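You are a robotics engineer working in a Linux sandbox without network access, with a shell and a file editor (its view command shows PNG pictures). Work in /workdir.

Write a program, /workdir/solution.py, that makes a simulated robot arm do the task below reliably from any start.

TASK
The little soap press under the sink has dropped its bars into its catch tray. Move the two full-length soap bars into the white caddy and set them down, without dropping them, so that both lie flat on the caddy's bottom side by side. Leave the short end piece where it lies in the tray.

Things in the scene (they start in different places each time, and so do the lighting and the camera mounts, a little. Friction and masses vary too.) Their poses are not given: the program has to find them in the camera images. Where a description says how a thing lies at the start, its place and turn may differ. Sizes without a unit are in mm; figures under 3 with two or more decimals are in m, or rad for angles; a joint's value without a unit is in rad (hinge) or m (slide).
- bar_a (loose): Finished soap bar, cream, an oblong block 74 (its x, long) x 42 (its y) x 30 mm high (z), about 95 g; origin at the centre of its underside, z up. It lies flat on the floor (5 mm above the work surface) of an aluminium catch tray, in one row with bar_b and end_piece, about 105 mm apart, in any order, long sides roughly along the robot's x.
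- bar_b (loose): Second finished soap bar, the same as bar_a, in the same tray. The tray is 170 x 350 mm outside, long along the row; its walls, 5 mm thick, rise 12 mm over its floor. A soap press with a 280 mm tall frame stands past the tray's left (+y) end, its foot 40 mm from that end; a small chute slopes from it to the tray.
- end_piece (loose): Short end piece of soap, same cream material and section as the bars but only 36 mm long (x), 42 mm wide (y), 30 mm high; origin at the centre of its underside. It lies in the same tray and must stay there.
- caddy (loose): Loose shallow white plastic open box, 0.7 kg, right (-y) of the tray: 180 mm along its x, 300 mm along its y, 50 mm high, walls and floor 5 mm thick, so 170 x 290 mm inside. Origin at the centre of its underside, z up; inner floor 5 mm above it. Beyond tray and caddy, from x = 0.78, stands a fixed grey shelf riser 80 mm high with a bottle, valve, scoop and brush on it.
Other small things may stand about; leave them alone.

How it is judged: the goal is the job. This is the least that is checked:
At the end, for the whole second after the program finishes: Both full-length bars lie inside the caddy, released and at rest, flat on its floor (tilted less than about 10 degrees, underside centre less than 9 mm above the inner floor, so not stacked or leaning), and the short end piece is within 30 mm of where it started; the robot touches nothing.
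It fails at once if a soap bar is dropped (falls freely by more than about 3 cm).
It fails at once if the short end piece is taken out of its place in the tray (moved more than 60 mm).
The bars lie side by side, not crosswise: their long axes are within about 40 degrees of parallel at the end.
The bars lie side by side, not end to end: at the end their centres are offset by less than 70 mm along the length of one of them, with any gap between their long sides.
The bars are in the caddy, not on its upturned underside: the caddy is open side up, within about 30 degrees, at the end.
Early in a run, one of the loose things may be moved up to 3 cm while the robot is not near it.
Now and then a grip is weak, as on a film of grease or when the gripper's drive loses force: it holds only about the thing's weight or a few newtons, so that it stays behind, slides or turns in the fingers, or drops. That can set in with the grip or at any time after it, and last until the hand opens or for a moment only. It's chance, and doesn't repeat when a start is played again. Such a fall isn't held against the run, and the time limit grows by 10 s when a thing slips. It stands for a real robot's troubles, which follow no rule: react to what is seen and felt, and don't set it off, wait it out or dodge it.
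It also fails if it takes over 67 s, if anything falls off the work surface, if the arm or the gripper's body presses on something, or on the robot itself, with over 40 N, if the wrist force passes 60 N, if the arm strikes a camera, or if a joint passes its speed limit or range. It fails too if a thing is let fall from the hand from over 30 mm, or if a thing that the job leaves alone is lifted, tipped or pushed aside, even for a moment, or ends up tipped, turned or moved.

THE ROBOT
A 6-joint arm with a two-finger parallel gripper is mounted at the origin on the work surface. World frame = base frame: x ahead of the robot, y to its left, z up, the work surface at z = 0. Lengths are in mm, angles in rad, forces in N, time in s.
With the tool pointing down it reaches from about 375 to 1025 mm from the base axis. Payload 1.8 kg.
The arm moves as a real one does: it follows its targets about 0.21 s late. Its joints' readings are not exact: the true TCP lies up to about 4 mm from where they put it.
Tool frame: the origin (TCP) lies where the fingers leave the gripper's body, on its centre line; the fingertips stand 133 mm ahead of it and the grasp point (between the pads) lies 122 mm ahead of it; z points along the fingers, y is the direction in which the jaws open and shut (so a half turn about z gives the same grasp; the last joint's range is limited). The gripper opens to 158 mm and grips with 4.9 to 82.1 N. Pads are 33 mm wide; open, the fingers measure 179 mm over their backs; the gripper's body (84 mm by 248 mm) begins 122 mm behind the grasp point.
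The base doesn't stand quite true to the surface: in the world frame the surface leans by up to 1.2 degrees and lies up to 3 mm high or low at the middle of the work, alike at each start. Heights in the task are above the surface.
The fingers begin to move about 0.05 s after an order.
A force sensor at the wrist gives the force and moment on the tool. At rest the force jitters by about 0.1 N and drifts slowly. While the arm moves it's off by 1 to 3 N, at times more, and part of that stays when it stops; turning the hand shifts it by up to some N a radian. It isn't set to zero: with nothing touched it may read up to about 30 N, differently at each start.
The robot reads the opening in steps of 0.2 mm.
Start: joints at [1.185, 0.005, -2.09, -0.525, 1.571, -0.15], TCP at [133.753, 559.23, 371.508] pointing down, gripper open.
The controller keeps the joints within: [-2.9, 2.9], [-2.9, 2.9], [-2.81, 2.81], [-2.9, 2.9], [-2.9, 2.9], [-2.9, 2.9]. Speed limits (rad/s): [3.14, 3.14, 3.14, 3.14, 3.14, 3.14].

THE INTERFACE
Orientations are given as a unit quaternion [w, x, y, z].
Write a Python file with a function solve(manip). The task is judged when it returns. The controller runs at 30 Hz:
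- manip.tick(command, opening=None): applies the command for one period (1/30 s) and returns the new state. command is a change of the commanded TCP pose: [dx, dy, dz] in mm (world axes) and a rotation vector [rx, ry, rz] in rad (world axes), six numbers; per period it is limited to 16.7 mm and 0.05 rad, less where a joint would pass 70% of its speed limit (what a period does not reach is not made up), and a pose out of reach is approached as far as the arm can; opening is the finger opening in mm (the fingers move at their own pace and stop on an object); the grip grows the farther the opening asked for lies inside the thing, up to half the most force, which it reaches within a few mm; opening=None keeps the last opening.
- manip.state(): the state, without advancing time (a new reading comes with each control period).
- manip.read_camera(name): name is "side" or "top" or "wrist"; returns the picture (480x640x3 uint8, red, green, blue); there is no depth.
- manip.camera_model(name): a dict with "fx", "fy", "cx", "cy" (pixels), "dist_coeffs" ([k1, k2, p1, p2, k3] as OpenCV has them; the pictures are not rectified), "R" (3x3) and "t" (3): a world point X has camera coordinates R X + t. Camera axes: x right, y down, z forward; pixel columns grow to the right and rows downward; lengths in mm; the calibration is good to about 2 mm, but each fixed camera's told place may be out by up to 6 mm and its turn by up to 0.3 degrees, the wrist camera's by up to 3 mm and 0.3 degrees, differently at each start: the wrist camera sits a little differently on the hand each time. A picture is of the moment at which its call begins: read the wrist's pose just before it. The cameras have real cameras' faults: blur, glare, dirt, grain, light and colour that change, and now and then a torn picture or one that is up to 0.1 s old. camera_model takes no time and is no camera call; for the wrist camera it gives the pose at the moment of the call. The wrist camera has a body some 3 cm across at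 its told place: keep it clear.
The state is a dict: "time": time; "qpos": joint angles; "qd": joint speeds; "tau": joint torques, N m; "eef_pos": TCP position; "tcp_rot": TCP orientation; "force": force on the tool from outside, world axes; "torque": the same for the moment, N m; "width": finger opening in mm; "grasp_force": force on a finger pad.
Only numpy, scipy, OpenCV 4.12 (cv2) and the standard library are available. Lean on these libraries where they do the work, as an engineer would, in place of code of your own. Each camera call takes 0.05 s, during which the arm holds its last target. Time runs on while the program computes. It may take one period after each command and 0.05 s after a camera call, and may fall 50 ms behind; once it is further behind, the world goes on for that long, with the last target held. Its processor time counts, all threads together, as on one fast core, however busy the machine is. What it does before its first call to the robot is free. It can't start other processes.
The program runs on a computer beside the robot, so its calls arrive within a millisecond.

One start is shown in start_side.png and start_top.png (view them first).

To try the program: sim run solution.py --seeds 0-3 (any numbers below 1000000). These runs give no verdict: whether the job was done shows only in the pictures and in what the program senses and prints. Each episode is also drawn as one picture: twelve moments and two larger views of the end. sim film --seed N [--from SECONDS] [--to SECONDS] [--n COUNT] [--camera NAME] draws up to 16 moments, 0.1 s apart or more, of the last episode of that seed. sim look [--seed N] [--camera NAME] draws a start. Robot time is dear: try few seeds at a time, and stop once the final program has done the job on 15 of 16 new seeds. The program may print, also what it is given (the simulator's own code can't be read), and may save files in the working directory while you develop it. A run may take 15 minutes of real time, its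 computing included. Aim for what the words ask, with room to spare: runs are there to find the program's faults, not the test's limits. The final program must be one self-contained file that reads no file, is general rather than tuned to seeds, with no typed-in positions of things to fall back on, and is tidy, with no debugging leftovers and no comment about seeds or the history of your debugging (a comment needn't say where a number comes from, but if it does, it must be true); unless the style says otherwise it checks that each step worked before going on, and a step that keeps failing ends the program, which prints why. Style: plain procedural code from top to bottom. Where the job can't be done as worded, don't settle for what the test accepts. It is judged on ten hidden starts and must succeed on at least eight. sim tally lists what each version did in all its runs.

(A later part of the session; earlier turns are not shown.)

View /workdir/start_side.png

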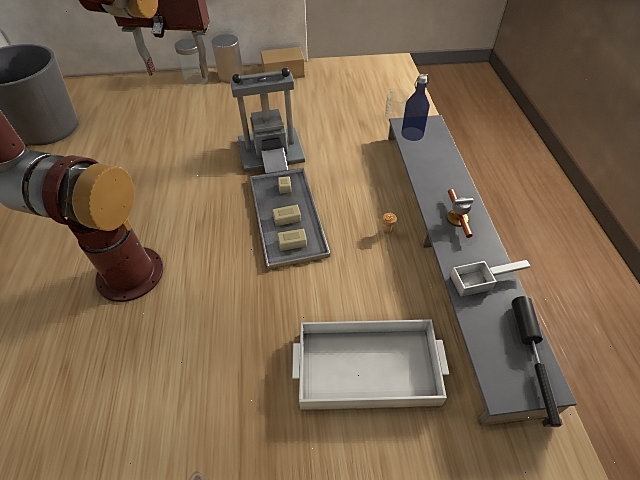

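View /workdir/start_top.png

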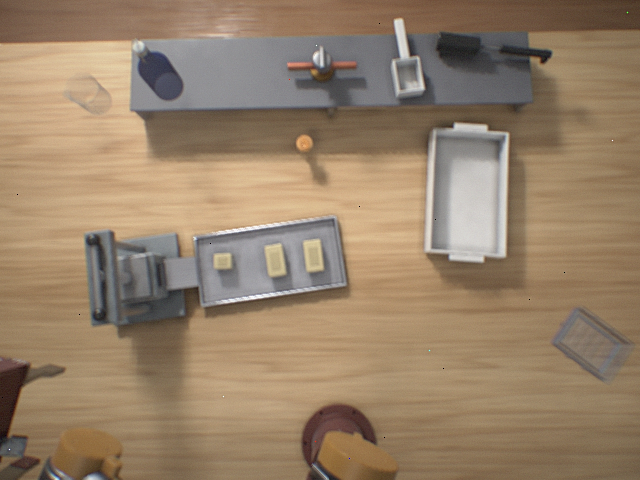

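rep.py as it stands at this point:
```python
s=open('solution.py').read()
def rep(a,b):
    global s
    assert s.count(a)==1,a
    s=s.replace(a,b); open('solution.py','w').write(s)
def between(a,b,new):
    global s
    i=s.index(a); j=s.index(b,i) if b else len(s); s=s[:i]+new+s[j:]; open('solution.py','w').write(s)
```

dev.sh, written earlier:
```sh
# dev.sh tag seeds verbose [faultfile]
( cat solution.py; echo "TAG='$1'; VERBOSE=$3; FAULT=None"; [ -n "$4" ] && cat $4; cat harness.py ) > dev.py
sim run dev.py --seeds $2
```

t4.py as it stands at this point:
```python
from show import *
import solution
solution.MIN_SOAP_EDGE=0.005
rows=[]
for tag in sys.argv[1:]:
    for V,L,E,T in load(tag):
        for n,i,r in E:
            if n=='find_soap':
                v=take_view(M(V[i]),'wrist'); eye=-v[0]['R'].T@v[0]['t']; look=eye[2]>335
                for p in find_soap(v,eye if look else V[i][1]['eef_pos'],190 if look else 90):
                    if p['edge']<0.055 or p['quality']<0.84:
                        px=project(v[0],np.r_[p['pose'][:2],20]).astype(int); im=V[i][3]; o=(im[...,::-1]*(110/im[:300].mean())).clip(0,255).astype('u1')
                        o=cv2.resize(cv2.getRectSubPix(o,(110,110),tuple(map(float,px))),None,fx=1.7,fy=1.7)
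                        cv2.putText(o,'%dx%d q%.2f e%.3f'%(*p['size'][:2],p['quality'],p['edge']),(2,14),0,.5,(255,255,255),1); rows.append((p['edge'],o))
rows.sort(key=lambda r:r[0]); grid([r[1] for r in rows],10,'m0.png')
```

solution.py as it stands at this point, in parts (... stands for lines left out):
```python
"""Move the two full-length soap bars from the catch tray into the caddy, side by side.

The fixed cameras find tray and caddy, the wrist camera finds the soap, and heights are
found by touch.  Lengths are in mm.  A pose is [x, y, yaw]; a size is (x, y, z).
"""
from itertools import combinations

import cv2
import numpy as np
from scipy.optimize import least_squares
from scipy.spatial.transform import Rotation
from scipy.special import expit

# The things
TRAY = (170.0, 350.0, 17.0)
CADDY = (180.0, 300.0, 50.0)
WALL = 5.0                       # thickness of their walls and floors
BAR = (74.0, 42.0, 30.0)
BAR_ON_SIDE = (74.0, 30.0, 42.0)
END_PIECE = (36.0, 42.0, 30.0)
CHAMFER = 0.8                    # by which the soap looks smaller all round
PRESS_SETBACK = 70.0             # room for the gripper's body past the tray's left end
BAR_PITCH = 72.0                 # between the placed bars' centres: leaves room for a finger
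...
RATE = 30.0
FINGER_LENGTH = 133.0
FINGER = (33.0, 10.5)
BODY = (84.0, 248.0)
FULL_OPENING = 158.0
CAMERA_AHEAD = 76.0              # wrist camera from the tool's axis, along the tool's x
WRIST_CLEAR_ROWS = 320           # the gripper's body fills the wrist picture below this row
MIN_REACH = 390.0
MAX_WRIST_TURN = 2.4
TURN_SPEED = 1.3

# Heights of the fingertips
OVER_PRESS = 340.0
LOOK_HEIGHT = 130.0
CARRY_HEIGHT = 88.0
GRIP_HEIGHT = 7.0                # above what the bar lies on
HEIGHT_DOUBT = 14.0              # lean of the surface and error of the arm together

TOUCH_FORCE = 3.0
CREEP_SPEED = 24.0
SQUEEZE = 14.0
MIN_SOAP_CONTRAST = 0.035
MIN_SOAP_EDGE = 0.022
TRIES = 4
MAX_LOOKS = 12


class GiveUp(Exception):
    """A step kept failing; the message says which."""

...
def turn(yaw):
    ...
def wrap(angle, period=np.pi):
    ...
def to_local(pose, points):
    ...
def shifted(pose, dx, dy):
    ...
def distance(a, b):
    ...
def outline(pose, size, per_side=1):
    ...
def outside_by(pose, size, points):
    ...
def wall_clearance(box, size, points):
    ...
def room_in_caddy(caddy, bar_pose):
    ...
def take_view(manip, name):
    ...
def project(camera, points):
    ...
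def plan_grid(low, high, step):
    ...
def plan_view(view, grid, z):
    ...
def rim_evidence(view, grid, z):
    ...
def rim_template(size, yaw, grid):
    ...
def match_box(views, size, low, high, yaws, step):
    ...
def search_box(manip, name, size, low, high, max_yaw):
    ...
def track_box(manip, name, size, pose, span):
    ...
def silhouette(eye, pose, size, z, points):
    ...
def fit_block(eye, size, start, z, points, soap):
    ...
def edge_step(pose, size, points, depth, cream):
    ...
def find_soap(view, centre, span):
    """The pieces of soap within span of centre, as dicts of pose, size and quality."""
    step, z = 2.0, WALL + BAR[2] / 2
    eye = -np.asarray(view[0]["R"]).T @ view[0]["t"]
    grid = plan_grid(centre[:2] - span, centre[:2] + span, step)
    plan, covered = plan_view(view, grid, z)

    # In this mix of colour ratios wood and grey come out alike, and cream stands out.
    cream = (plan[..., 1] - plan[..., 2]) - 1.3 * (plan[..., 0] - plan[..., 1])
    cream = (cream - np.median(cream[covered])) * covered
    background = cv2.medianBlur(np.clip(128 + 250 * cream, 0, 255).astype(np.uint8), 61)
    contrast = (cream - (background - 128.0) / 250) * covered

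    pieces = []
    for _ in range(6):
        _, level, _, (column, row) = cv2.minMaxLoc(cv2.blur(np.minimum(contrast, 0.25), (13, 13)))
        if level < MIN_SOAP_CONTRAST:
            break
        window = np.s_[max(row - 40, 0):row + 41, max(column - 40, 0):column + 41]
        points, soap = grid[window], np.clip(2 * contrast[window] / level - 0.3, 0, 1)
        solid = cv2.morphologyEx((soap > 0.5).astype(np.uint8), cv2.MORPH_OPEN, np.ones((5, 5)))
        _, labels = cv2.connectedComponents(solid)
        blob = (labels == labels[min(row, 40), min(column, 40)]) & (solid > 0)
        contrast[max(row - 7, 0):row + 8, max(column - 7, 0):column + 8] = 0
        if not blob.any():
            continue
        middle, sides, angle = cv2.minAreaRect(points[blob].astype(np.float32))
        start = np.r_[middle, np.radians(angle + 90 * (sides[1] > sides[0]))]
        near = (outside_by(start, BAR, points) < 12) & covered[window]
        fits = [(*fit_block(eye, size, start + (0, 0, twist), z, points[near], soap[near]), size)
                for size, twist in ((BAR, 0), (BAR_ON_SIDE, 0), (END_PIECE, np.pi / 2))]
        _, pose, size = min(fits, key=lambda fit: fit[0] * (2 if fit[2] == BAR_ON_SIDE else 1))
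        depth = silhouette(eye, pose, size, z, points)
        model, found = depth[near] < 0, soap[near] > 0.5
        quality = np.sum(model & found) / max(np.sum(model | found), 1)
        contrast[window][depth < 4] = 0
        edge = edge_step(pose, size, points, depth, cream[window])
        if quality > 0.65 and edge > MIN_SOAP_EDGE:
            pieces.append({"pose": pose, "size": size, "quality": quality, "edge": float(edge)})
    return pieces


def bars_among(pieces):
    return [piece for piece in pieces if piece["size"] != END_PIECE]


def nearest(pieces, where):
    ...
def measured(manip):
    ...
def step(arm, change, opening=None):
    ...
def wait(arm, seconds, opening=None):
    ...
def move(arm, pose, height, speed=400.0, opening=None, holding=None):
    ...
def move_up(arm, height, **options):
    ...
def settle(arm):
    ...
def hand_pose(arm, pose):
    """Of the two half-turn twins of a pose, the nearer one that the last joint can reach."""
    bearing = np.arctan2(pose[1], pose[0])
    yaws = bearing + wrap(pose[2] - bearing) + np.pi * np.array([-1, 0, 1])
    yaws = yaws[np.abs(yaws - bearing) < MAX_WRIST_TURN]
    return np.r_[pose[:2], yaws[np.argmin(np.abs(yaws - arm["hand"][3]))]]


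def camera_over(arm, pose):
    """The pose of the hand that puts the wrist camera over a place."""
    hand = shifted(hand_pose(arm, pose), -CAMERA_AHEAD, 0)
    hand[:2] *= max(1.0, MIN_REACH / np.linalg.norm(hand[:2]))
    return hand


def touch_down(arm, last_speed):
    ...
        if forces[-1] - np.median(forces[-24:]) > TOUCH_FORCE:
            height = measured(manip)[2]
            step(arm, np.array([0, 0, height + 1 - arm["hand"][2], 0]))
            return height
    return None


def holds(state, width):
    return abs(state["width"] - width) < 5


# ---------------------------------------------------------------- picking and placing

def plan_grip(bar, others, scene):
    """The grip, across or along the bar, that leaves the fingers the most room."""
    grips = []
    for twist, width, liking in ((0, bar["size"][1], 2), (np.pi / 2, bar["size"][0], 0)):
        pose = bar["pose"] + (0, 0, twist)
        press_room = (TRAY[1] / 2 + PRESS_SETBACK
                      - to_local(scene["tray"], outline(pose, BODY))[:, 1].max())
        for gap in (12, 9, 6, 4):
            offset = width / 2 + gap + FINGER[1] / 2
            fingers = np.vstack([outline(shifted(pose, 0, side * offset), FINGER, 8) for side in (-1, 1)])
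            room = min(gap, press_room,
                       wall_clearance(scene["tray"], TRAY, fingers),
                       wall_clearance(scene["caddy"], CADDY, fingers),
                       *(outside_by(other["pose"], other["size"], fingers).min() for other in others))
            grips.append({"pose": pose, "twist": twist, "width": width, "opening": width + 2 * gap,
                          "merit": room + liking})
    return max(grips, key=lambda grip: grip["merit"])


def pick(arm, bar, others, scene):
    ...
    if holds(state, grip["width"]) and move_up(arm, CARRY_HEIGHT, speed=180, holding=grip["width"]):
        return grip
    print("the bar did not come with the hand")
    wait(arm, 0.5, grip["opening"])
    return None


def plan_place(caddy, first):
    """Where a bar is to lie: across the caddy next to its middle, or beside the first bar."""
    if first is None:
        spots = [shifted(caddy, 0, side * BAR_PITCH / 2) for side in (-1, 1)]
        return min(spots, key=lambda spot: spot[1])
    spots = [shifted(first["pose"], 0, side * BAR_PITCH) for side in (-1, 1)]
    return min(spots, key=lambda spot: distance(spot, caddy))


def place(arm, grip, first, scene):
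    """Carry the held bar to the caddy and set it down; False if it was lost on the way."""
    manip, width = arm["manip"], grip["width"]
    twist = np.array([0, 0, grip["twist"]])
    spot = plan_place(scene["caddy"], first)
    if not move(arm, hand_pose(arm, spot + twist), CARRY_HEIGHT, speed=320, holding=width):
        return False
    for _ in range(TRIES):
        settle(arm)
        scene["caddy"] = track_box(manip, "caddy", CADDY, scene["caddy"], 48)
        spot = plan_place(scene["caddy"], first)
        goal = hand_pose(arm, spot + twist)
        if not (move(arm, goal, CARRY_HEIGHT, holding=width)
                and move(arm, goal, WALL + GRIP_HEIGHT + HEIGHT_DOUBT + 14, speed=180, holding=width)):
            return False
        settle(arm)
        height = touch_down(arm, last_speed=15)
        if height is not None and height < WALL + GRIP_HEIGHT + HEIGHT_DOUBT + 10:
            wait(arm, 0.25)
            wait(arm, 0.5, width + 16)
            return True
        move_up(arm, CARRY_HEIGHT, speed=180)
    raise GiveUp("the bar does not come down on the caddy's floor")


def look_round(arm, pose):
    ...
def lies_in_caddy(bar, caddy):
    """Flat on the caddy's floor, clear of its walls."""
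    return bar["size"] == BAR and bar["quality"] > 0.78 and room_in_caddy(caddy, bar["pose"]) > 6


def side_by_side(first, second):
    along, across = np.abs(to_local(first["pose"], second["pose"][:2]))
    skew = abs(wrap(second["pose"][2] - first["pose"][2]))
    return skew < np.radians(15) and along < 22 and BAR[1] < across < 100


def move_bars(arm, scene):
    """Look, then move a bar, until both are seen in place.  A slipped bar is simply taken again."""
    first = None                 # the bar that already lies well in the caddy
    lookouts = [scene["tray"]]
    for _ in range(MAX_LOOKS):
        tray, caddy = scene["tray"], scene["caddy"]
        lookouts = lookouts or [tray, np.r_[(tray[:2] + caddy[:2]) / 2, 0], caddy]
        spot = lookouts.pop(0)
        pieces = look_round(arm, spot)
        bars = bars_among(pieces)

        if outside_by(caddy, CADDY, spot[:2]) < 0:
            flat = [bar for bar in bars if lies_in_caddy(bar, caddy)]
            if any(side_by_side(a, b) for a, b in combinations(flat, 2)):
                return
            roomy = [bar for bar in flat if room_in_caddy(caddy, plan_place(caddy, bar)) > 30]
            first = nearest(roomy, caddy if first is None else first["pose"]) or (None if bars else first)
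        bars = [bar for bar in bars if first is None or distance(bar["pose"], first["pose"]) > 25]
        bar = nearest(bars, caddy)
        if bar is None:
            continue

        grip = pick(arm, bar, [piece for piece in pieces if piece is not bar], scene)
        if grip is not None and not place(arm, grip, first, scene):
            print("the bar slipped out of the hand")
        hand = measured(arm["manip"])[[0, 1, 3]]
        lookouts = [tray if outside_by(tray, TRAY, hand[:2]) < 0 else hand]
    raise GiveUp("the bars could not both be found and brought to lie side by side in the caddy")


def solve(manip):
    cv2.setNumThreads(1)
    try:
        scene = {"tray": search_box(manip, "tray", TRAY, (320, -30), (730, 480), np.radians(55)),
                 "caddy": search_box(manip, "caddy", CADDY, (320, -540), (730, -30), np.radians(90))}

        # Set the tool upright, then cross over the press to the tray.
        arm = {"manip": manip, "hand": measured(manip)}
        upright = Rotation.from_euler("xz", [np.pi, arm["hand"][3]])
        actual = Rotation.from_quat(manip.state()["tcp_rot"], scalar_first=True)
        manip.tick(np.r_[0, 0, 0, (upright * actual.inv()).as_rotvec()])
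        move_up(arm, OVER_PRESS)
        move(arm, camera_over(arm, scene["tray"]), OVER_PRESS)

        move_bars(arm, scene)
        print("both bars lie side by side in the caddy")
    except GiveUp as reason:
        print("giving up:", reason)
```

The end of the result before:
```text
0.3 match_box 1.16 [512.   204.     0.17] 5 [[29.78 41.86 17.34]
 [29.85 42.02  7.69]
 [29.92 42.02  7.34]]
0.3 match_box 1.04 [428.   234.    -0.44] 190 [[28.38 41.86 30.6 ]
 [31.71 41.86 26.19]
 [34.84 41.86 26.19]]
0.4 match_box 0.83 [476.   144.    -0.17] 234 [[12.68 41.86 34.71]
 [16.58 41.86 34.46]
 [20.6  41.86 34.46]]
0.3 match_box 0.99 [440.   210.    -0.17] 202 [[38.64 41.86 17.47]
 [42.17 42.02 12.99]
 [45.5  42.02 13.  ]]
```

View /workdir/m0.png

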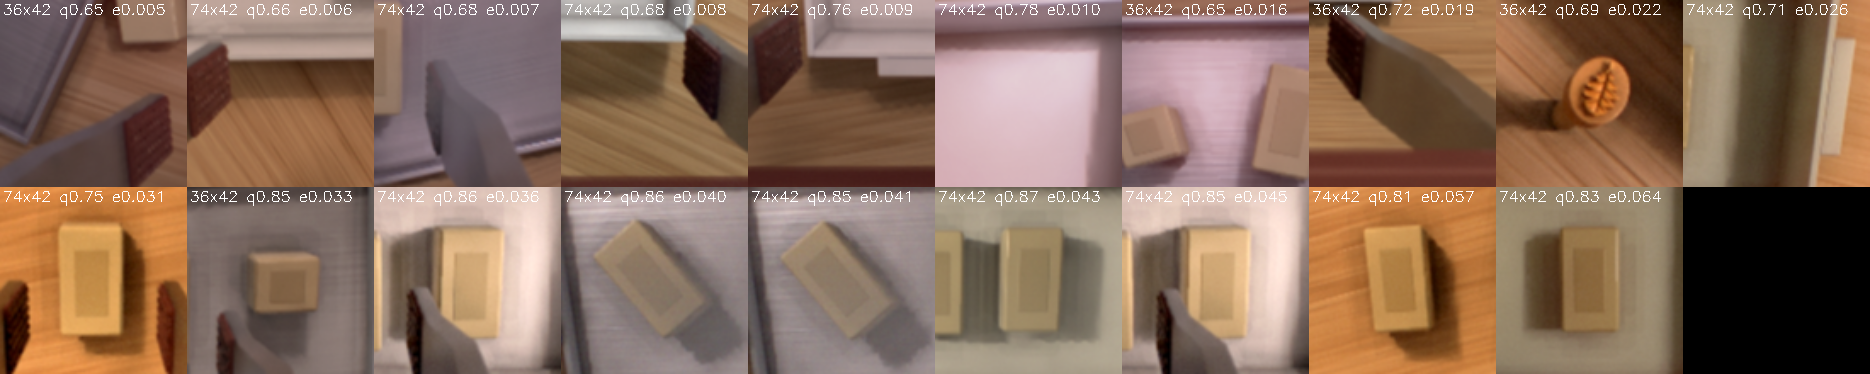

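```bash
cd /workdir; python3 - <<'E'
from rep import *
rep('''def holds(state, width):
    return abs(state["width"] - width) < 5
''','''def holds(state, width):
    """Whether something still keeps the fingers from closing to the squeeze for this width."""
    return state["width"] > width - SQUEEZE + 4
''')
between('def plan_grip','def plan_place','''def plan_grip(bar, pieces, scene):
    """The grip, across or along the bar, that leaves the fingers the most room."""
    grips = []
    for twist, width, liking in ((0, BAR[1], 2), (np.pi / 2, BAR[0], 0)):
        pose = bar["pose"] + (0, 0, twist)
        press_room = TRAY[1] / 2 + PRESS_SETBACK - to_local(scene["tray"], outline(pose, BODY))[:, 1].max()
        for gap in (12, 9, 6, 4):
            offset = width / 2 + gap + FINGER[1] / 2
            fingers = np.vstack([outline(shifted(pose, 0, side * offset), FINGER, 8) for side in (-1, 1)])
            room = min(gap, press_room,
                       wall_clearance(scene["tray"], TRAY, fingers),
                       wall_clearance(scene["caddy"], CADDY, fingers),
                       *(outside_by(other["pose"], other["size"], fingers).min()
                         for other in pieces if other is not bar))
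            grips.append({"bar": bar, "twist": np.array([0, 0, twist]), "width": width,
                          "opening": width + 2 * gap, "merit": room + liking})
    return max(grips, key=lambda grip: grip["merit"])


def pick(arm, grip):
    """Grip the bar and lift it; False if that did not work."""
    bar, width = grip["bar"], grip["width"]
    move(arm, hand_pose(arm, bar["pose"] + grip["twist"]), CARRY_HEIGHT, opening=grip["opening"])
    settle(arm)
    seen = nearest(bars_among(find_soap(take_view(arm["manip"], "wrist"), bar["pose"], 90)), bar["pose"])
    if seen is None or distance(seen["pose"], bar["pose"]) > 12:
        print("the bar is not under the hand")
        return False
    if seen["size"] == bar["size"] == BAR_ON_SIDE:
        raise GiveUp("a bar has fallen onto its narrow side, and a grip from above cannot lay it flat")
    yaw = arm["hand"][3] + wrap(seen["pose"][2] + grip["twist"][2] - arm["hand"][3])
    move(arm, np.r_[seen["pose"][:2], yaw], WALL + BAR[2] + HEIGHT_DOUBT)
    settle(arm)

    floor = touch_down(arm, last_speed=8)
    if floor is None or floor > WALL + HEIGHT_DOUBT:
        print("the fingers did not reach the floor beside the bar")
        return False
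    move_up(arm, floor + GRIP_HEIGHT)
    wait(arm, 0.2)
    gripped = abs(wait(arm, 0.45, width - SQUEEZE)[-1]["width"] - width) < 4
    if gripped and move_up(arm, CARRY_HEIGHT, speed=180, holding=width):
        return True
    print("the bar did not come with the hand")
    wait(arm, 0.5, grip["opening"])
    return False


''')
rep('''    manip, width = arm["manip"], grip["width"]
    twist = np.array([0, 0, grip["twist"]])
''','''    manip, width, twist = arm["manip"], grip["width"], grip["twist"]
''')
rep('''        goal = hand_pose(arm, spot + twist)
''','''        goal = hand_pose(arm, spot + twist, MAX_WRIST_TURN + 0.4)
''')
rep('''    yaw = arm["hand"][3] + wrap(seen["pose"][2] + grip["twist"][2] - arm["hand"][3])
    move(arm, np.r_[seen["pose"][:2], yaw], WALL + BAR[2] + HEIGHT_DOUBT)
''','''    move(arm, close_by(arm, seen["pose"] + grip["twist"]), WALL + BAR[2] + HEIGHT_DOUBT)
''')
rep('hand_pose(arm, spot + twist, MAX_WRIST_TURN + 0.4)','close_by(arm, spot + twist)')
rep('''def camera_over(''','''def close_by(arm, pose):
    """The half-turn twin of a pose that is only a small correction to the hand's own."""
    return np.r_[pose[:2], arm["hand"][3] + wrap(pose[2] - arm["hand"][3])]


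def camera_over(''')
rep('MAX_WRIST_TURN = 2.4','MAX_WRIST_TURN = 1.9             # of the hand, from the direction in which the arm reaches')
rep('''bar["size"] == BAR and bar["quality"] > 0.78 and room''','''bar["size"] == BAR and room''')
rep('BAR[1] < across < 100','BAR[1] + 4 < across < 100')
rep('''{"pose": pose, "size": size, "quality": quality, "edge": float(edge)}''','''{"pose": pose, "size": size, "edge": edge}''')
rep('as dicts of pose, size and quality','as dicts of pose, size and edge strength')
rep('quality = np.sum','overlap = np.sum'); rep('if quality > 0.65','if overlap > 0.65')
rep('''    return [piece for piece in pieces if piece["size"] != END_PIECE]
''','''    """The full-length pieces; there are only two, so any fainter ones are tricks of the light."""
    bars = [piece for piece in pieces if piece["size"] != END_PIECE]
    return sorted(bars, key=lambda bar: -bar["edge"])[:2]
''')
between('''        if outside_by(caddy, CADDY, spot[:2]) < 0:''','''        hand = measured''','''        if outside_by(caddy, CADDY, spot[:2]) < 0 and bars:
            flat = [bar for bar in bars if lies_in_caddy(bar, caddy)]
            if len(flat) == 2 and side_by_side(*flat):
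                return
            roomy = [bar for bar in flat if room_in_caddy(caddy, plan_place(caddy, bar)) > 30]
            if first is None and roomy:
                first, lookouts = roomy[0], []
                continue
            first = nearest(roomy, first["pose"]) if roomy else None
        bars = [bar for bar in bars if first is None or distance(bar["pose"], first["pose"]) > 25]
        if not bars:
            continue

        grips = [plan_grip(bar, pieces, scene) for bar in bars if bar["edge"] > bars[0]["edge"] / 2]
        grip = max(grips, key=lambda grip: grip["merit"])
        if pick(arm, grip) and not place(arm, grip, first, scene):
            print("the bar slipped out of the hand")
''')
rep('from itertools import combinations\n\n','')
rep('''        move(arm, camera_over(arm, scene["tray"]), OVER_PRESS)
''','''        lookout = camera_over(arm, scene["tray"])
        move(arm, lookout, OVER_PRESS)
        move(arm, lookout, LOOK_HEIGHT)
        settle(arm)
        scene["tray"] = track_box(manip, "tray", TRAY, scene["tray"], 18)
''')
rep('''MIN_SOAP_CONTRAST = 0.035
MIN_SOAP_EDGE = 0.022
''','''MIN_SOAP_CONTRAST = 0.035        # in log colour ratio
MIN_SOAP_EDGE = 0.02
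''')
rep('SQUEEZE = 14.0','SQUEEZE = 14.0                   # how far inside the bar the fingers are sent')
E
sed -i "s/ q%.2f / /; s/p\['quality'\],//; s/ or p\['quality'\]<0.84//" t4.py; cat solution.py; awk 'length>110' solution.py
```

```bash
cd /workdir; bash dev.sh d 100-103 1 2>&1 | grep -v -e drawn
```

```text
"""Move the two full-length soap bars from the catch tray into the caddy, side by side.

The fixed cameras find tray and caddy, the wrist camera finds the soap, and heights are
found by touch.  Lengths are in mm.  A pose is [x, y, yaw]; a size is (x, y, z).
"""
import cv2
import numpy as np
from scipy.optimize import least_squares
from scipy.spatial.transform import Rotation
from scipy.special import expit

# The things
TRAY = (170.0, 350.0, 17.0)
CADDY = (180.0, 300.0, 50.0)
WALL = 5.0                       # thickness of their walls and floors
BAR = (74.0, 42.0, 30.0)
BAR_ON_SIDE = (74.0, 30.0, 42.0)
END_PIECE = (36.0, 42.0, 30.0)
CHAMFER = 0.8                    # by which the soap looks smaller all round
PRESS_SETBACK = 70.0             # room for the gripper's body past the tray's left end
BAR_PITCH = 72.0                 # between the placed bars' centres: leaves room for a finger

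# The robot
RATE = 30.0
FINGER_LENGTH = 133.0
FINGER = (33.0, 10.5)
BODY = (84.0, 248.0)
FULL_OPENING = 158.0
CAMERA_AHEAD = 76.0              # wrist camera from the tool's axis, along the tool's x
WRIST_CLEAR_ROWS = 320           # the gripper's body fills the wrist picture below this row
MIN_REACH = 390.0
MAX_WRIST_TURN = 1.9             # of the hand, from the direction in which the arm reaches
TURN_SPEED = 1.3

# Heights of the fingertips
OVER_PRESS = 340.0
LOOK_HEIGHT = 130.0
CARRY_HEIGHT = 88.0
GRIP_HEIGHT = 7.0                # above what the bar lies on
HEIGHT_DOUBT = 14.0              # lean of the surface and error of the arm together

TOUCH_FORCE = 3.0
CREEP_SPEED = 24.0
SQUEEZE = 14.0                   # how far inside the bar the fingers are sent
MIN_SOAP_CONTRAST = 0.035        # in log colour ratio
MIN_SOAP_EDGE = 0.02
TRIES = 4
MAX_LOOKS = 12


class GiveUp(Exception):
    """A step kept failing; the message says which."""


# ---------------------------------------------------------------- plane geometry

def turn(yaw):
    return np.array([[np.cos(yaw), -np.sin(yaw)], [np.sin(yaw), np.cos(yaw)]])


def wrap(angle, period=np.pi):
    return (angle + period / 2) % period - period / 2


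def to_local(pose, points):
    return (points - pose[:2]) @ turn(pose[2])


def shifted(pose, dx, dy):
    return np.r_[pose[:2] + turn(pose[2]) @ (dx, dy), pose[2]]


def distance(a, b):
    return np.linalg.norm(a[:2] - b[:2])


def outline(pose, size, per_side=1):
    """Points round a rectangle; its four corners by default."""
    corners = np.array([[1, 1], [-1, 1], [-1, -1], [1, -1]]) * np.array(size[:2]) / 2
    points = np.linspace(corners, np.roll(corners, -1, 0), per_side, endpoint=False)
    return points.reshape(-1, 2) @ turn(pose[2]).T + pose[:2]


def outside_by(pose, size, points):
    """Signed distance of points from a rectangle, negative within it."""
    d = np.abs(to_local(pose, points)) - np.array(size[:2]) / 2
    return np.linalg.norm(np.maximum(d, 0), axis=-1) + np.minimum(d.max(-1), 0)


def wall_clearance(box, size, points):
    """Least distance of points from the wall of an open box, on either side of it."""
    return np.abs(outside_by(box, size, points) + WALL / 2).min() - WALL / 2


def room_in_caddy(caddy, bar_pose):
    return -outside_by(caddy, CADDY, outline(bar_pose, BAR)).max() - WALL


# ---------------------------------------------------------------- pictures

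def take_view(manip, name):
    """A picture as log colour, in which shade is an offset, with its camera model."""
    camera = manip.camera_model(name)
    picture = cv2.GaussianBlur(manip.read_camera(name).astype(np.float32), (0, 0), 0.8)
    if name == "wrist":
        picture = picture[:WRIST_CLEAR_ROWS]
    return camera, np.log(picture + 6)


def project(camera, points):
    p = points @ np.asarray(camera["R"]).T + camera["t"]
    x, y = p[..., 0] / p[..., 2], p[..., 1] / p[..., 2]
    k1, k2, p1, p2, k3 = camera["dist_coeffs"]
    r2 = x * x + y * y
    gain = 1 + r2 * (k1 + r2 * (k2 + r2 * k3))
    u = x * gain + 2 * p1 * x * y + p2 * (r2 + 2 * x * x)
    v = y * gain + 2 * p2 * x * y + p1 * (r2 + 2 * y * y)
    return np.stack([camera["fx"] * u + camera["cx"], camera["fy"] * v + camera["cy"]], -1)


def plan_grid(low, high, step):
    return np.dstack(np.meshgrid(np.arange(low[0], high[0], step), np.arange(low[1], high[1], step)))


def plan_view(view, grid, z):
    """The picture laid onto the level plane at height z, and the mask of what it covers."""
    camera, colour = view
    pixels = project(camera, np.dstack([grid, np.full(grid.shape[:2], z)])).astype(np.float32)
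    covered = np.all((pixels >= 1) & (pixels < np.array(colour.shape[1::-1]) - 2), axis=2)
    return cv2.remap(colour, pixels, None, cv2.INTER_LINEAR, borderMode=cv2.BORDER_REPLICATE), covered


# ---------------------------------------------------------------- finding tray and caddy

def rim_evidence(view, grid, z):
    """Edge directions (as doubled angles) and greyness against the wood, in plan."""
    plan, covered = plan_view(view, grid, z)
    warmth = cv2.GaussianBlur(plan[..., 0] - plan[..., 2], (0, 0), 0.8)
    edges = 0
    for channel in (plan.mean(2), warmth):
        slope = cv2.Sobel(channel, cv2.CV_32F, 1, 0) + 1j * cv2.Sobel(channel, cv2.CV_32F, 0, 1)
        noise = 3 * np.median(np.abs(slope[covered])) + 1e-3
        edges = edges + 0.5 * slope ** 2 / (np.abs(slope) ** 2 + noise ** 2)
    grey, wood = np.percentile(warmth[covered], [8, 60])
    greyness = np.clip((wood - warmth) / (wood - grey + 1e-3), 0, 1) - 0.5
    return np.dstack([edges.real, edges.imag, greyness]) * covered[..., None]


def rim_template(size, yaw, grid):
    """What rim_evidence shows for a box of this size and yaw."""
    dx, dy = np.moveaxis(np.abs(grid @ turn(yaw)) - np.array(size[:2]) / 2, 2, 0)
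    d = np.maximum(dx, dy)
    rim = np.exp(-0.5 * ((d + WALL / 2) / 3) ** 2)
    rim = rim / rim.sum() * np.where(dx > dy, 1, -1)
    inner, outer = (d < -4) & (d > -24), (d > 4) & (d < 24)
    contrast = 0.5 * (inner / inner.sum() - outer / outer.sum())
    return np.dstack([rim * np.cos(2 * yaw), rim * np.sin(2 * yaw), contrast]).astype(np.float32)


def match_box(views, size, low, high, yaws, step):
    """Score (about 1 for a clear view) and pose of the best box with its centre in low..high."""
    margin = step * np.ceil((np.hypot(size[0], size[1]) / 2 + 8) / step)
    grid = plan_grid(low - margin, high + margin, step)
    evidence = np.mean([rim_evidence(view, grid, size[2]) for view in views], 0).astype(np.float32)
    patch = plan_grid((-margin, -margin), (margin + 1, margin + 1), step)
    matches = []
    for yaw in yaws:
        response = cv2.matchTemplate(evidence, rim_template(size, yaw, patch), cv2.TM_CCORR)
        _, score, _, at = cv2.minMaxLoc(response)
        matches.append((score, np.r_[low + step * np.array(at), yaw]))
    return max(matches, key=lambda match: match[0])


def search_box(manip, name, size, low, high, max_yaw):
    """Search a part of the work surface for a box with the fixed cameras."""
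    yaws = np.arange(-max_yaw, max_yaw, np.radians(5))
    for _ in range(TRIES):
        views = [take_view(manip, "top"), take_view(manip, "side")]
        score, pose = match_box(views, size, np.array(low), np.array(high), yaws, 6.0)
        if score > 0.35:
            return pose
    raise GiveUp(f"the {name} is not to be seen")


def track_box(manip, name, size, pose, span):
    """Find a box again within span of its last pose, with the wrist and side cameras."""
    yaws = pose[2] + np.radians(np.arange(-8, 9, 2))
    for _ in range(TRIES):
        views = [take_view(manip, "wrist"), take_view(manip, "side")]
        score, found = match_box(views, size, pose[:2] - span, pose[:2] + span, yaws, 3.0)
        if score > 0.3:
            return found
    raise GiveUp(f"the {name} is no longer where it was")


# ---------------------------------------------------------------- finding soap

def silhouette(eye, pose, size, z, points):
    """Signed distance of points on the plane at height z from a block's outline as seen from eye."""
    corners = outline(pose, size) - eye[:2]
    shadow = np.vstack([eye[:2] + corners * (eye[2] - z) / (eye[2] - height)
                        for height in (WALL, WALL + size[2])])
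    hull = shadow[cv2.convexHull(shadow.astype(np.float32), returnPoints=False)[:, 0]]
    sides = np.roll(hull, -1, 0) - hull
    normals = sides[:, ::-1] * (1, -1) / (np.linalg.norm(sides, axis=1, keepdims=True) + 1e-9)
    return (points @ normals.T - (hull * normals).sum(1)).max(-1) + CHAMFER


def fit_block(eye, size, start, z, points, soap):
    """Fit a block's silhouette to the soap map; returns the misfit and the pose."""
    fit = least_squares(lambda p: expit(-silhouette(eye, start + p, size, z, points)) - soap,
                        np.zeros(3), x_scale=(1, 1, 0.03), ftol=1e-3, max_nfev=12)
    return fit.cost, start + fit.x


def edge_step(pose, size, points, depth, cream):
    """The step in colour across a fitted outline, on the second weakest of eight stretches."""
    x, y = np.moveaxis(to_local(pose, points) / size[:2], -1, 0)
    stretch = np.round(np.arctan2(y, x) / (np.pi / 4)) % 8
    inner, outer = (depth > -6) & (depth < -1), (depth > 1) & (depth < 6)
    bands = [(cream[inner & (stretch == k)], cream[outer & (stretch == k)]) for k in range(8)]
    return sorted(a.mean() - b.mean() if a.size and b.size else 0 for a, b in bands)[1]


def find_soap(view, centre, span):
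    """The pieces of soap within span of centre, as dicts of pose, size and edge strength."""
    step, z = 2.0, WALL + BAR[2] / 2
    eye = -np.asarray(view[0]["R"]).T @ view[0]["t"]
    grid = plan_grid(centre[:2] - span, centre[:2] + span, step)
    plan, covered = plan_view(view, grid, z)

    # In this mix of colour ratios wood and grey come out alike, and cream stands out.
    cream = (plan[..., 1] - plan[..., 2]) - 1.3 * (plan[..., 0] - plan[..., 1])
    cream = (cream - np.median(cream[covered])) * covered
    background = cv2.medianBlur(np.clip(128 + 250 * cream, 0, 255).astype(np.uint8), 61)
    contrast = (cream - (background - 128.0) / 250) * covered

    pieces = []
    for _ in range(6):
        _, level, _, (column, row) = cv2.minMaxLoc(cv2.blur(np.minimum(contrast, 0.25), (13, 13)))
        if level < MIN_SOAP_CONTRAST:
            break
        window = np.s_[max(row - 40, 0):row + 41, max(column - 40, 0):column + 41]
        points, soap = grid[window], np.clip(2 * contrast[window] / level - 0.3, 0, 1)
        solid = cv2.morphologyEx((soap > 0.5).astype(np.uint8), cv2.MORPH_OPEN, np.ones((5, 5)))
        _, labels = cv2.connectedComponents(solid)
        blob = (labels == labels[min(row, 40), min(column, 40)]) & (solid > 0)
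        contrast[max(row - 7, 0):row + 8, max(column - 7, 0):column + 8] = 0
        if not blob.any():
            continue
        middle, sides, angle = cv2.minAreaRect(points[blob].astype(np.float32))
        start = np.r_[middle, np.radians(angle + 90 * (sides[1] > sides[0]))]
        near = (outside_by(start, BAR, points) < 12) & covered[window]
        fits = [(*fit_block(eye, size, start + (0, 0, twist), z, points[near], soap[near]), size)
                for size, twist in ((BAR, 0), (BAR_ON_SIDE, 0), (END_PIECE, np.pi / 2))]
        _, pose, size = min(fits, key=lambda fit: fit[0] * (2 if fit[2] == BAR_ON_SIDE else 1))
        depth = silhouette(eye, pose, size, z, points)
        model, found = depth[near] < 0, soap[near] > 0.5
        overlap = np.sum(model & found) / max(np.sum(model | found), 1)
        contrast[window][depth < 4] = 0
        edge = edge_step(pose, size, points, depth, cream[window])
        if overlap > 0.65 and edge > MIN_SOAP_EDGE:
            pieces.append({"pose": pose, "size": size, "edge": edge})
    return pieces


def bars_among(pieces):
    """The full-length pieces; there are only two, so any fainter ones are tricks of the light."""
    bars = [piece for piece in pieces if piece["size"] != END_PIECE]
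    return sorted(bars, key=lambda bar: -bar["edge"])[:2]


def nearest(pieces, where):
    return min(pieces, key=lambda piece: distance(piece["pose"], where), default=None)


# ---------------------------------------------------------------- moving

def measured(manip):
    """The hand as [x, y, z of the fingertips, yaw], for a tool that points down."""
    state = manip.state()
    axes = Rotation.from_quat(state["tcp_rot"], scalar_first=True).as_matrix()
    return np.r_[state["eef_pos"] - np.array([0, 0, FINGER_LENGTH]), np.arctan2(axes[1, 0], axes[0, 0])]


def step(arm, change, opening=None):
    """One control period; arm["hand"] follows the commanded place of the hand."""
    arm["hand"] = arm["hand"] + change
    return arm["manip"].tick(np.r_[change[:3], 0, 0, change[3]], opening)


def wait(arm, seconds, opening=None):
    return [step(arm, np.zeros(4), opening) for _ in range(round(seconds * RATE))]


def move(arm, pose, height, speed=400.0, opening=None, holding=None):
    """Straight, smooth move.  When holding a given width, stops short if that is lost."""
    change = np.r_[pose[:2], height, pose[2]] - arm["hand"]
    length = np.linalg.norm(change[:3])
    seconds = max(1.5 * length / speed, 1.5 * abs(change[3]) / TURN_SPEED, np.sqrt(length / 250), 0.15)
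    u = np.linspace(0, 1, int(np.ceil(seconds * RATE)) + 1)
    for share in np.diff(u * u * (3 - 2 * u)):
        state = step(arm, share * change, opening)
        if holding and not holds(state, holding):
            return False
    return True


def move_up(arm, height, **options):
    return move(arm, arm["hand"][[0, 1, 3]], height, **options)


def settle(arm):
    """Wait until the arm stands at its commanded place."""
    wait(arm, 0.3)
    for _ in range(TRIES):
        for _ in range(15):
            state = step(arm, np.zeros(4))
            error = arm["hand"] - measured(arm["manip"])
            error[3] = wrap(error[3], 2 * np.pi)
            if np.linalg.norm(error[:3]) < 3 and np.abs(state["qd"]).max() < 0.04:
                return
        goal, arm["hand"] = arm["hand"], arm["hand"] - error
        move(arm, goal[[0, 1, 3]], goal[2])
    raise GiveUp(f"the arm does not reach {np.round(arm['hand'], 1)}")


def hand_pose(arm, pose):
    """Of the two half-turn twins of a pose, the nearer one that the last joint can reach."""
    bearing = np.arctan2(pose[1], pose[0])
    yaws = bearing + wrap(pose[2] - bearing) + np.pi * np.array([-1, 0, 1])
    yaws = yaws[np.abs(yaws - bearing) < MAX_WRIST_TURN]
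    return np.r_[pose[:2], yaws[np.argmin(np.abs(yaws - arm["hand"][3]))]]


def close_by(arm, pose):
    """The half-turn twin of a pose that is only a small correction to the hand's own."""
    return np.r_[pose[:2], arm["hand"][3] + wrap(pose[2] - arm["hand"][3])]


def camera_over(arm, pose):
    """The pose of the hand that puts the wrist camera over a place."""
    hand = shifted(hand_pose(arm, pose), -CAMERA_AHEAD, 0)
    hand[:2] *= max(1.0, MIN_REACH / np.linalg.norm(hand[:2]))
    return hand


def touch_down(arm, last_speed):
    """Creep down to a touch and take the load off again; the height of the touch, or None."""
    manip = arm["manip"]
    forces = [state["force"][2] for state in wait(arm, 0.15)]
    while arm["hand"][2] > -HEIGHT_DOUBT - 6:
        speed = CREEP_SPEED if arm["hand"][2] > WALL + HEIGHT_DOUBT / 2 else last_speed
        forces.append(step(arm, np.array([0, 0, -speed / RATE, 0]))["force"][2])
        if forces[-1] - np.median(forces[-24:]) > TOUCH_FORCE:
            height = measured(manip)[2]
            step(arm, np.array([0, 0, height + 1 - arm["hand"][2], 0]))
            return height
    return None


def holds(state, width):
    """Whether something still keeps the fingers from closing to the squeeze for this width."""
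    return state["width"] > width - SQUEEZE + 4


# ---------------------------------------------------------------- picking and placing

def plan_grip(bar, pieces, scene):
    """The grip, across or along the bar, that leaves the fingers the most room."""
    grips = []
    for twist, width, liking in ((0, BAR[1], 2), (np.pi / 2, BAR[0], 0)):
        pose = bar["pose"] + (0, 0, twist)
        press_room = TRAY[1] / 2 + PRESS_SETBACK - to_local(scene["tray"], outline(pose, BODY))[:, 1].max()
        for gap in (12, 9, 6, 4):
            offset = width / 2 + gap + FINGER[1] / 2
            fingers = np.vstack([outline(shifted(pose, 0, side * offset), FINGER, 8) for side in (-1, 1)])
            room = min(gap, press_room,
                       wall_clearance(scene["tray"], TRAY, fingers),
                       wall_clearance(scene["caddy"], CADDY, fingers),
                       *(outside_by(other["pose"], other["size"], fingers).min()
                         for other in pieces if other is not bar))
            grips.append({"bar": bar, "twist": np.array([0, 0, twist]), "width": width,
                          "opening": width + 2 * gap, "merit": room + liking})
    return max(grips, key=lambda grip: grip["merit"])


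def pick(arm, grip):
    """Grip the bar and lift it; False if that did not work."""
    bar, width = grip["bar"], grip["width"]
    move(arm, hand_pose(arm, bar["pose"] + grip["twist"]), CARRY_HEIGHT, opening=grip["opening"])
    settle(arm)
    seen = nearest(bars_among(find_soap(take_view(arm["manip"], "wrist"), bar["pose"], 90)), bar["pose"])
    if seen is None or distance(seen["pose"], bar["pose"]) > 12:
        print("the bar is not under the hand")
        return False
    if seen["size"] == bar["size"] == BAR_ON_SIDE:
        raise GiveUp("a bar has fallen onto its narrow side, and a grip from above cannot lay it flat")
    move(arm, close_by(arm, seen["pose"] + grip["twist"]), WALL + BAR[2] + HEIGHT_DOUBT)
    settle(arm)

    floor = touch_down(arm, last_speed=8)
    if floor is None or floor > WALL + HEIGHT_DOUBT:
        print("the fingers did not reach the floor beside the bar")
        return False
    move_up(arm, floor + GRIP_HEIGHT)
    wait(arm, 0.2)
    gripped = abs(wait(arm, 0.45, width - SQUEEZE)[-1]["width"] - width) < 4
    if gripped and move_up(arm, CARRY_HEIGHT, speed=180, holding=width):
        return True
    print("the bar did not come with the hand")
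    wait(arm, 0.5, grip["opening"])
    return False


def plan_place(caddy, first):
    """Where a bar is to lie: across the caddy next to its middle, or beside the first bar."""
    if first is None:
        spots = [shifted(caddy, 0, side * BAR_PITCH / 2) for side in (-1, 1)]
        return min(spots, key=lambda spot: spot[1])
    spots = [shifted(first["pose"], 0, side * BAR_PITCH) for side in (-1, 1)]
    return min(spots, key=lambda spot: distance(spot, caddy))


def place(arm, grip, first, scene):
    """Carry the held bar to the caddy and set it down; False if it was lost on the way."""
    manip, width, twist = arm["manip"], grip["width"], grip["twist"]
    spot = plan_place(scene["caddy"], first)
    if not move(arm, hand_pose(arm, spot + twist), CARRY_HEIGHT, speed=320, holding=width):
        return False
    for _ in range(TRIES):
        settle(arm)
        scene["caddy"] = track_box(manip, "caddy", CADDY, scene["caddy"], 48)
        spot = plan_place(scene["caddy"], first)
        goal = close_by(arm, spot + twist)
        if not (move(arm, goal, CARRY_HEIGHT, holding=width)
                and move(arm, goal, WALL + GRIP_HEIGHT + HEIGHT_DOUBT + 14, speed=180, holding=width)):
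            return False
        settle(arm)
        height = touch_down(arm, last_speed=15)
        if height is not None and height < WALL + GRIP_HEIGHT + HEIGHT_DOUBT + 10:
            wait(arm, 0.25)
            wait(arm, 0.5, width + 16)
            return True
        move_up(arm, CARRY_HEIGHT, speed=180)
    raise GiveUp("the bar does not come down on the caddy's floor")


def look_round(arm, pose):
    """Rise, bring the wrist camera over a place and return the soap seen there."""
    if arm["hand"][2] < CARRY_HEIGHT:
        move_up(arm, CARRY_HEIGHT)
    move(arm, camera_over(arm, pose), LOOK_HEIGHT, opening=FULL_OPENING)
    settle(arm)
    return find_soap(take_view(arm["manip"], "wrist"), pose, 190)


def lies_in_caddy(bar, caddy):
    """Flat on the caddy's floor, clear of its walls."""
    return bar["size"] == BAR and room_in_caddy(caddy, bar["pose"]) > 6


def side_by_side(first, second):
    along, across = np.abs(to_local(first["pose"], second["pose"][:2]))
    skew = abs(wrap(second["pose"][2] - first["pose"][2]))
    return skew < np.radians(15) and along < 22 and BAR[1] + 4 < across < 100


def move_bars(arm, scene):
    """Look, then move a bar, until both are seen in place.  A slipped bar is simply taken again."""
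    first = None                 # the bar that already lies well in the caddy
    lookouts = [scene["tray"]]
    for _ in range(MAX_LOOKS):
        tray, caddy = scene["tray"], scene["caddy"]
        lookouts = lookouts or [tray, np.r_[(tray[:2] + caddy[:2]) / 2, 0], caddy]
        spot = lookouts.pop(0)
        pieces = look_round(arm, spot)
        bars = bars_among(pieces)

        if outside_by(caddy, CADDY, spot[:2]) < 0 and bars:
            flat = [bar for bar in bars if lies_in_caddy(bar, caddy)]
            if len(flat) == 2 and side_by_side(*flat):
                return
            roomy = [bar for bar in flat if room_in_caddy(caddy, plan_place(caddy, bar)) > 30]
            if first is None and roomy:
                first, lookouts = roomy[0], []
                continue
            first = nearest(roomy, first["pose"]) if roomy else None
        bars = [bar for bar in bars if first is None or distance(bar["pose"], first["pose"]) > 25]
        if not bars:
            continue

        grips = [plan_grip(bar, pieces, scene) for bar in bars if bar["edge"] > bars[0]["edge"] / 2]
        grip = max(grips, key=lambda grip: grip["merit"])
        if pick(arm, grip) and not place(arm, grip, first, scene):
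            print("the bar slipped out of the hand")
        hand = measured(arm["manip"])[[0, 1, 3]]
        lookouts = [tray if outside_by(tray, TRAY, hand[:2]) < 0 else hand]
    raise GiveUp("the bars could not both be found and brought to lie side by side in the caddy")


def solve(manip):
    cv2.setNumThreads(1)
    try:
        scene = {"tray": search_box(manip, "tray", TRAY, (320, -30), (730, 480), np.radians(55)),
                 "caddy": search_box(manip, "caddy", CADDY, (320, -540), (730, -30), np.radians(90))}

        # Set the tool upright, then cross over the press to the tray.
        arm = {"manip": manip, "hand": measured(manip)}
        upright = Rotation.from_euler("xz", [np.pi, arm["hand"][3]])
        actual = Rotation.from_quat(manip.state()["tcp_rot"], scalar_first=True)
        manip.tick(np.r_[0, 0, 0, (upright * actual.inv()).as_rotvec()])
        move_up(arm, OVER_PRESS)
        lookout = camera_over(arm, scene["tray"])
        move(arm, lookout, OVER_PRESS)
        move(arm, lookout, LOOK_HEIGHT)
        settle(arm)
        scene["tray"] = track_box(manip, "tray", TRAY, scene["tray"], 18)

        move_bars(arm, scene)
        print("both bars lie side by side in the caddy")
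    except GiveUp as reason:
        print("giving up:", reason)
```

```text
seed 100: ran (39.86 s, 1.39 s of it while the program computed)
  peaks (forces smoothed over 0.04 s; joint_speed as a share of its limit): {'wrist_N': 12.99, 'joint_speed': 0.33}
  printed:
    0.4 match_box 1.07 [428.   312.    -0.35]
    0.9 match_box 0.95 [ 554.   -216.     -1.31]
    5.9 match_box 1.00 [431.   318.    -0.31]
    6.6 find_soap {[434.57 308.35   2.72] 74x42 0.19325162} {[466.62 419.61   2.83] 36x42 0.13713911} {[403.76 211.18   3.12] 74x42 0.12818307}
    6.6 plan_grip {{[434.57 308.35   2.72] 74x42 0.19325162} [0 0 0] 42.00 66.00 14}
    6.6 plan_grip {{[403.76 211.18   3.12] 74x42 0.12818307} [0 0 0] 42.00 66.00 14}
    7.7 find_soap {[435.75 307.94   2.72] 74x42 0.14565457}
    11.3 touch_down 3.33
    15.9 match_box 0.53 [ 566.   -216.     -1.31]
    19.0 touch_down 3.67
    21.4 find_soap {[ 530.95 -223.92    1.84] 74x42 0.09783749}
    23.9 find_soap {[466.59 419.75   2.83] 36x42 0.13711855} {[403.76 211.25   3.12] 74x42 0.12950216}
    23.9 plan_grip {{[403.76 211.25   3.12] 74x42 0.12950216} [0 0 0] 42.00 66.00 14}
    25.1 find_soap {[404.7  209.3    3.11] 74x42 0.12692061}
    28.9 touch_down 2.16
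    33.1 match_box 0.51 [ 563.   -195.     -1.34]
    36.1 touch_down 4.77
    38.6 find_soap {[ 600.37 -203.54    1.83] 74x42 0.10609192} {[ 533.3  -224.14    1.83] 74x42 0.060779676}
    both bars lie side by side in the caddy
seed 101: ran (43.15 s, 1.28 s of it while the program computed)
  peaks (forces smoothed over 0.04 s; joint_speed as a share of its limit): {'wrist_N': 11.1, 'joint_speed': 0.4}
  printed:
    0.3 match_box 1.02 [542.   210.     0.09]
    0.7 match_box 1.00 [ 524.   -336.     -0.17]
    5.6 match_box 0.91 [542.   216.     0.09]
    6.3 find_soap {[544.97 115.36   3.27] 36x42 0.1401203} {[535.6  229.25   0.05] 74x42 0.17329642} {[525.79 304.27   0.14] 74x42 0.1265724}
    6.3 plan_grip {{[535.6  229.25   0.05] 74x42 0.17329642} [0.   0.   1.57] 74.00 98.00 12}
    6.3 plan_grip {{[525.79 304.27   0.14] 74x42 0.1265724} [0 0 0] 42.00 66.00 11.70}
    8.5 find_soap {[537.61 230.06   0.05] 74x42 0.14348932}
    12.2 touch_down 2.53
    18.2 match_box 0.51 [ 497.   -342.     -0.17]
    21.5 touch_down 1.18
    24.0 find_soap {[ 490.94 -377.3     2.98] 74x42 0.110091716}
    26.7 find_soap {[544.88 115.31   3.26] 36x42 0.13851129} {[525.67 303.98   0.14] 74x42 0.13644868}
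    26.7 plan_grip {{[525.67 303.98   0.14] 74x42 0.13644868} [0 0 0] 42.00 66.00 14}
    27.8 find_soap {[526.97 303.05   0.14] 74x42 0.15611798}
    31.4 touch_down 3.74
    36.2 match_box 0.78 [ 500.   -333.     -0.17]
    39.4 touch_down 1.89
    41.9 find_soap {[ 503.49 -307.73    2.99] 74x42 0.115290776} {[ 491.47 -376.5     2.97] 74x42 0.10746993}
    both bars lie side by side in the caddy
seed 102: ran (42.32 s, 1.12 s of it while the program computed)
  peaks (forces smoothed over 0.04 s; joint_speed as a share of its limit): {'wrist_N': 13.34, 'joint_speed': 0.34}
  printed:
    0.3 match_box 1.01 [428.   174.     0.17]
    0.9 match_box 0.92 [ 506.   -318.      0.26]
    5.6 match_box 0.92 [425.   171.     0.21]
    6.2 find_soap {[450.82  86.21   3.65] 36x42 0.12757125} {[404.67 201.09   0.19] 74x42 0.11234982} {[411.72 287.84   0.12] 74x30 0.09421677}
    6.2 plan_grip {{[404.67 201.09   0.19] 74x42 0.11234982} [0 0 0] 42.00 66.00 14}
    6.2 plan_grip {{[411.72 287.84   0.12] 74x30 0.09421677} [0.   0.   1.57] 74.00 92.00 9}
    7.2 find_soap {[394.69 198.08   0.24] 74x42 0.035837837}
    11.1 touch_down 1.91
    15.7 match_box 0.50 [ 482.   -324.      0.23]
    19.1 touch_down 1.66
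    21.5 find_soap {[ 502.06 -358.2     0.23] 74x42 0.067062475}
    24.0 find_soap {[450.15  87.08   3.63] 36x42 0.046356563} {[411.02 288.4    0.12] 74x42 0.04124184}
    24.0 plan_grip {{[411.02 288.4    0.12] 74x42 0.04124184} [0.   0.   1.57] 74.00 92.00 9}
    26.1 find_soap {[409.42 293.27   0.12] 74x42 0.094847284}
    29.9 touch_down 2.44
    35.4 match_box 0.64 [ 482.   -327.      0.23]
    38.6 touch_down 2.72
    41.0 find_soap {[ 486.1  -288.22    0.24] 74x42 0.09855043} {[ 499.75 -356.99    0.21] 74x42 0.05671922}
    both bars lie side by side in the caddy
seed 103: ran (40.08 s, 1.55 s of it while the program computed)
  peaks (forces smoothed over 0.04 s; joint_speed as a share of its limit): {'wrist_N': 11.1, 'joint_speed': 0.34}
  printed:
    0.4 match_box 0.93 [422.   318.    -0.35]
    0.8 match_box 0.95 [ 542.   -150.     -0.17]
    5.8 match_box 0.85 [422.   309.    -0.35]
    6.5 find_soap {[462.32 408.56   2.76] 74x30 0.12588966} {[393.76 205.37   2.55] 74x42 0.11790123} {[436.89 299.39   2.7 ] 36x42 0.13324128}
    6.5 plan_grip {{[462.32 408.56   2.76] 74x30 0.12588966} [0 0 0] 42.00 66.00 14}
    6.5 plan_grip {{[393.76 205.37   2.55] 74x42 0.11790123} [0 0 0] 42.00 66.00 14}
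    7.8 find_soap {[464.15 409.21   2.78] 74x42 0.12114017}
    11.3 touch_down 4.44
    16.1 match_box 0.61 [ 527.   -168.     -0.17]
    19.4 touch_down 3.51
    21.9 find_soap {[ 521.89 -205.79    2.97] 74x42 0.17502457}
    24.5 find_soap {[393.82 205.29   2.55] 74x42 0.11948685} {[436.92 299.42   2.7 ] 36x42 0.13993956}
    24.5 plan_grip {{[393.82 205.29   2.55] 74x42 0.11948685} [0 0 0] 42.00 66.00 14}
    25.6 find_soap {[394.24 202.88   2.56] 74x42 0.12600896}
    29.5 touch_down 2.12
    33.3 match_box 0.66 [ 524.   -168.     -0.17]
    36.2 touch_down 5.12
    38.7 find_soap {[ 521.89 -204.41    2.99] 74x42 0.14970264} {[ 534.48 -137.08    2.99] 74x42 0.1683039}
    both bars lie side by side in the caddy
4 run
```

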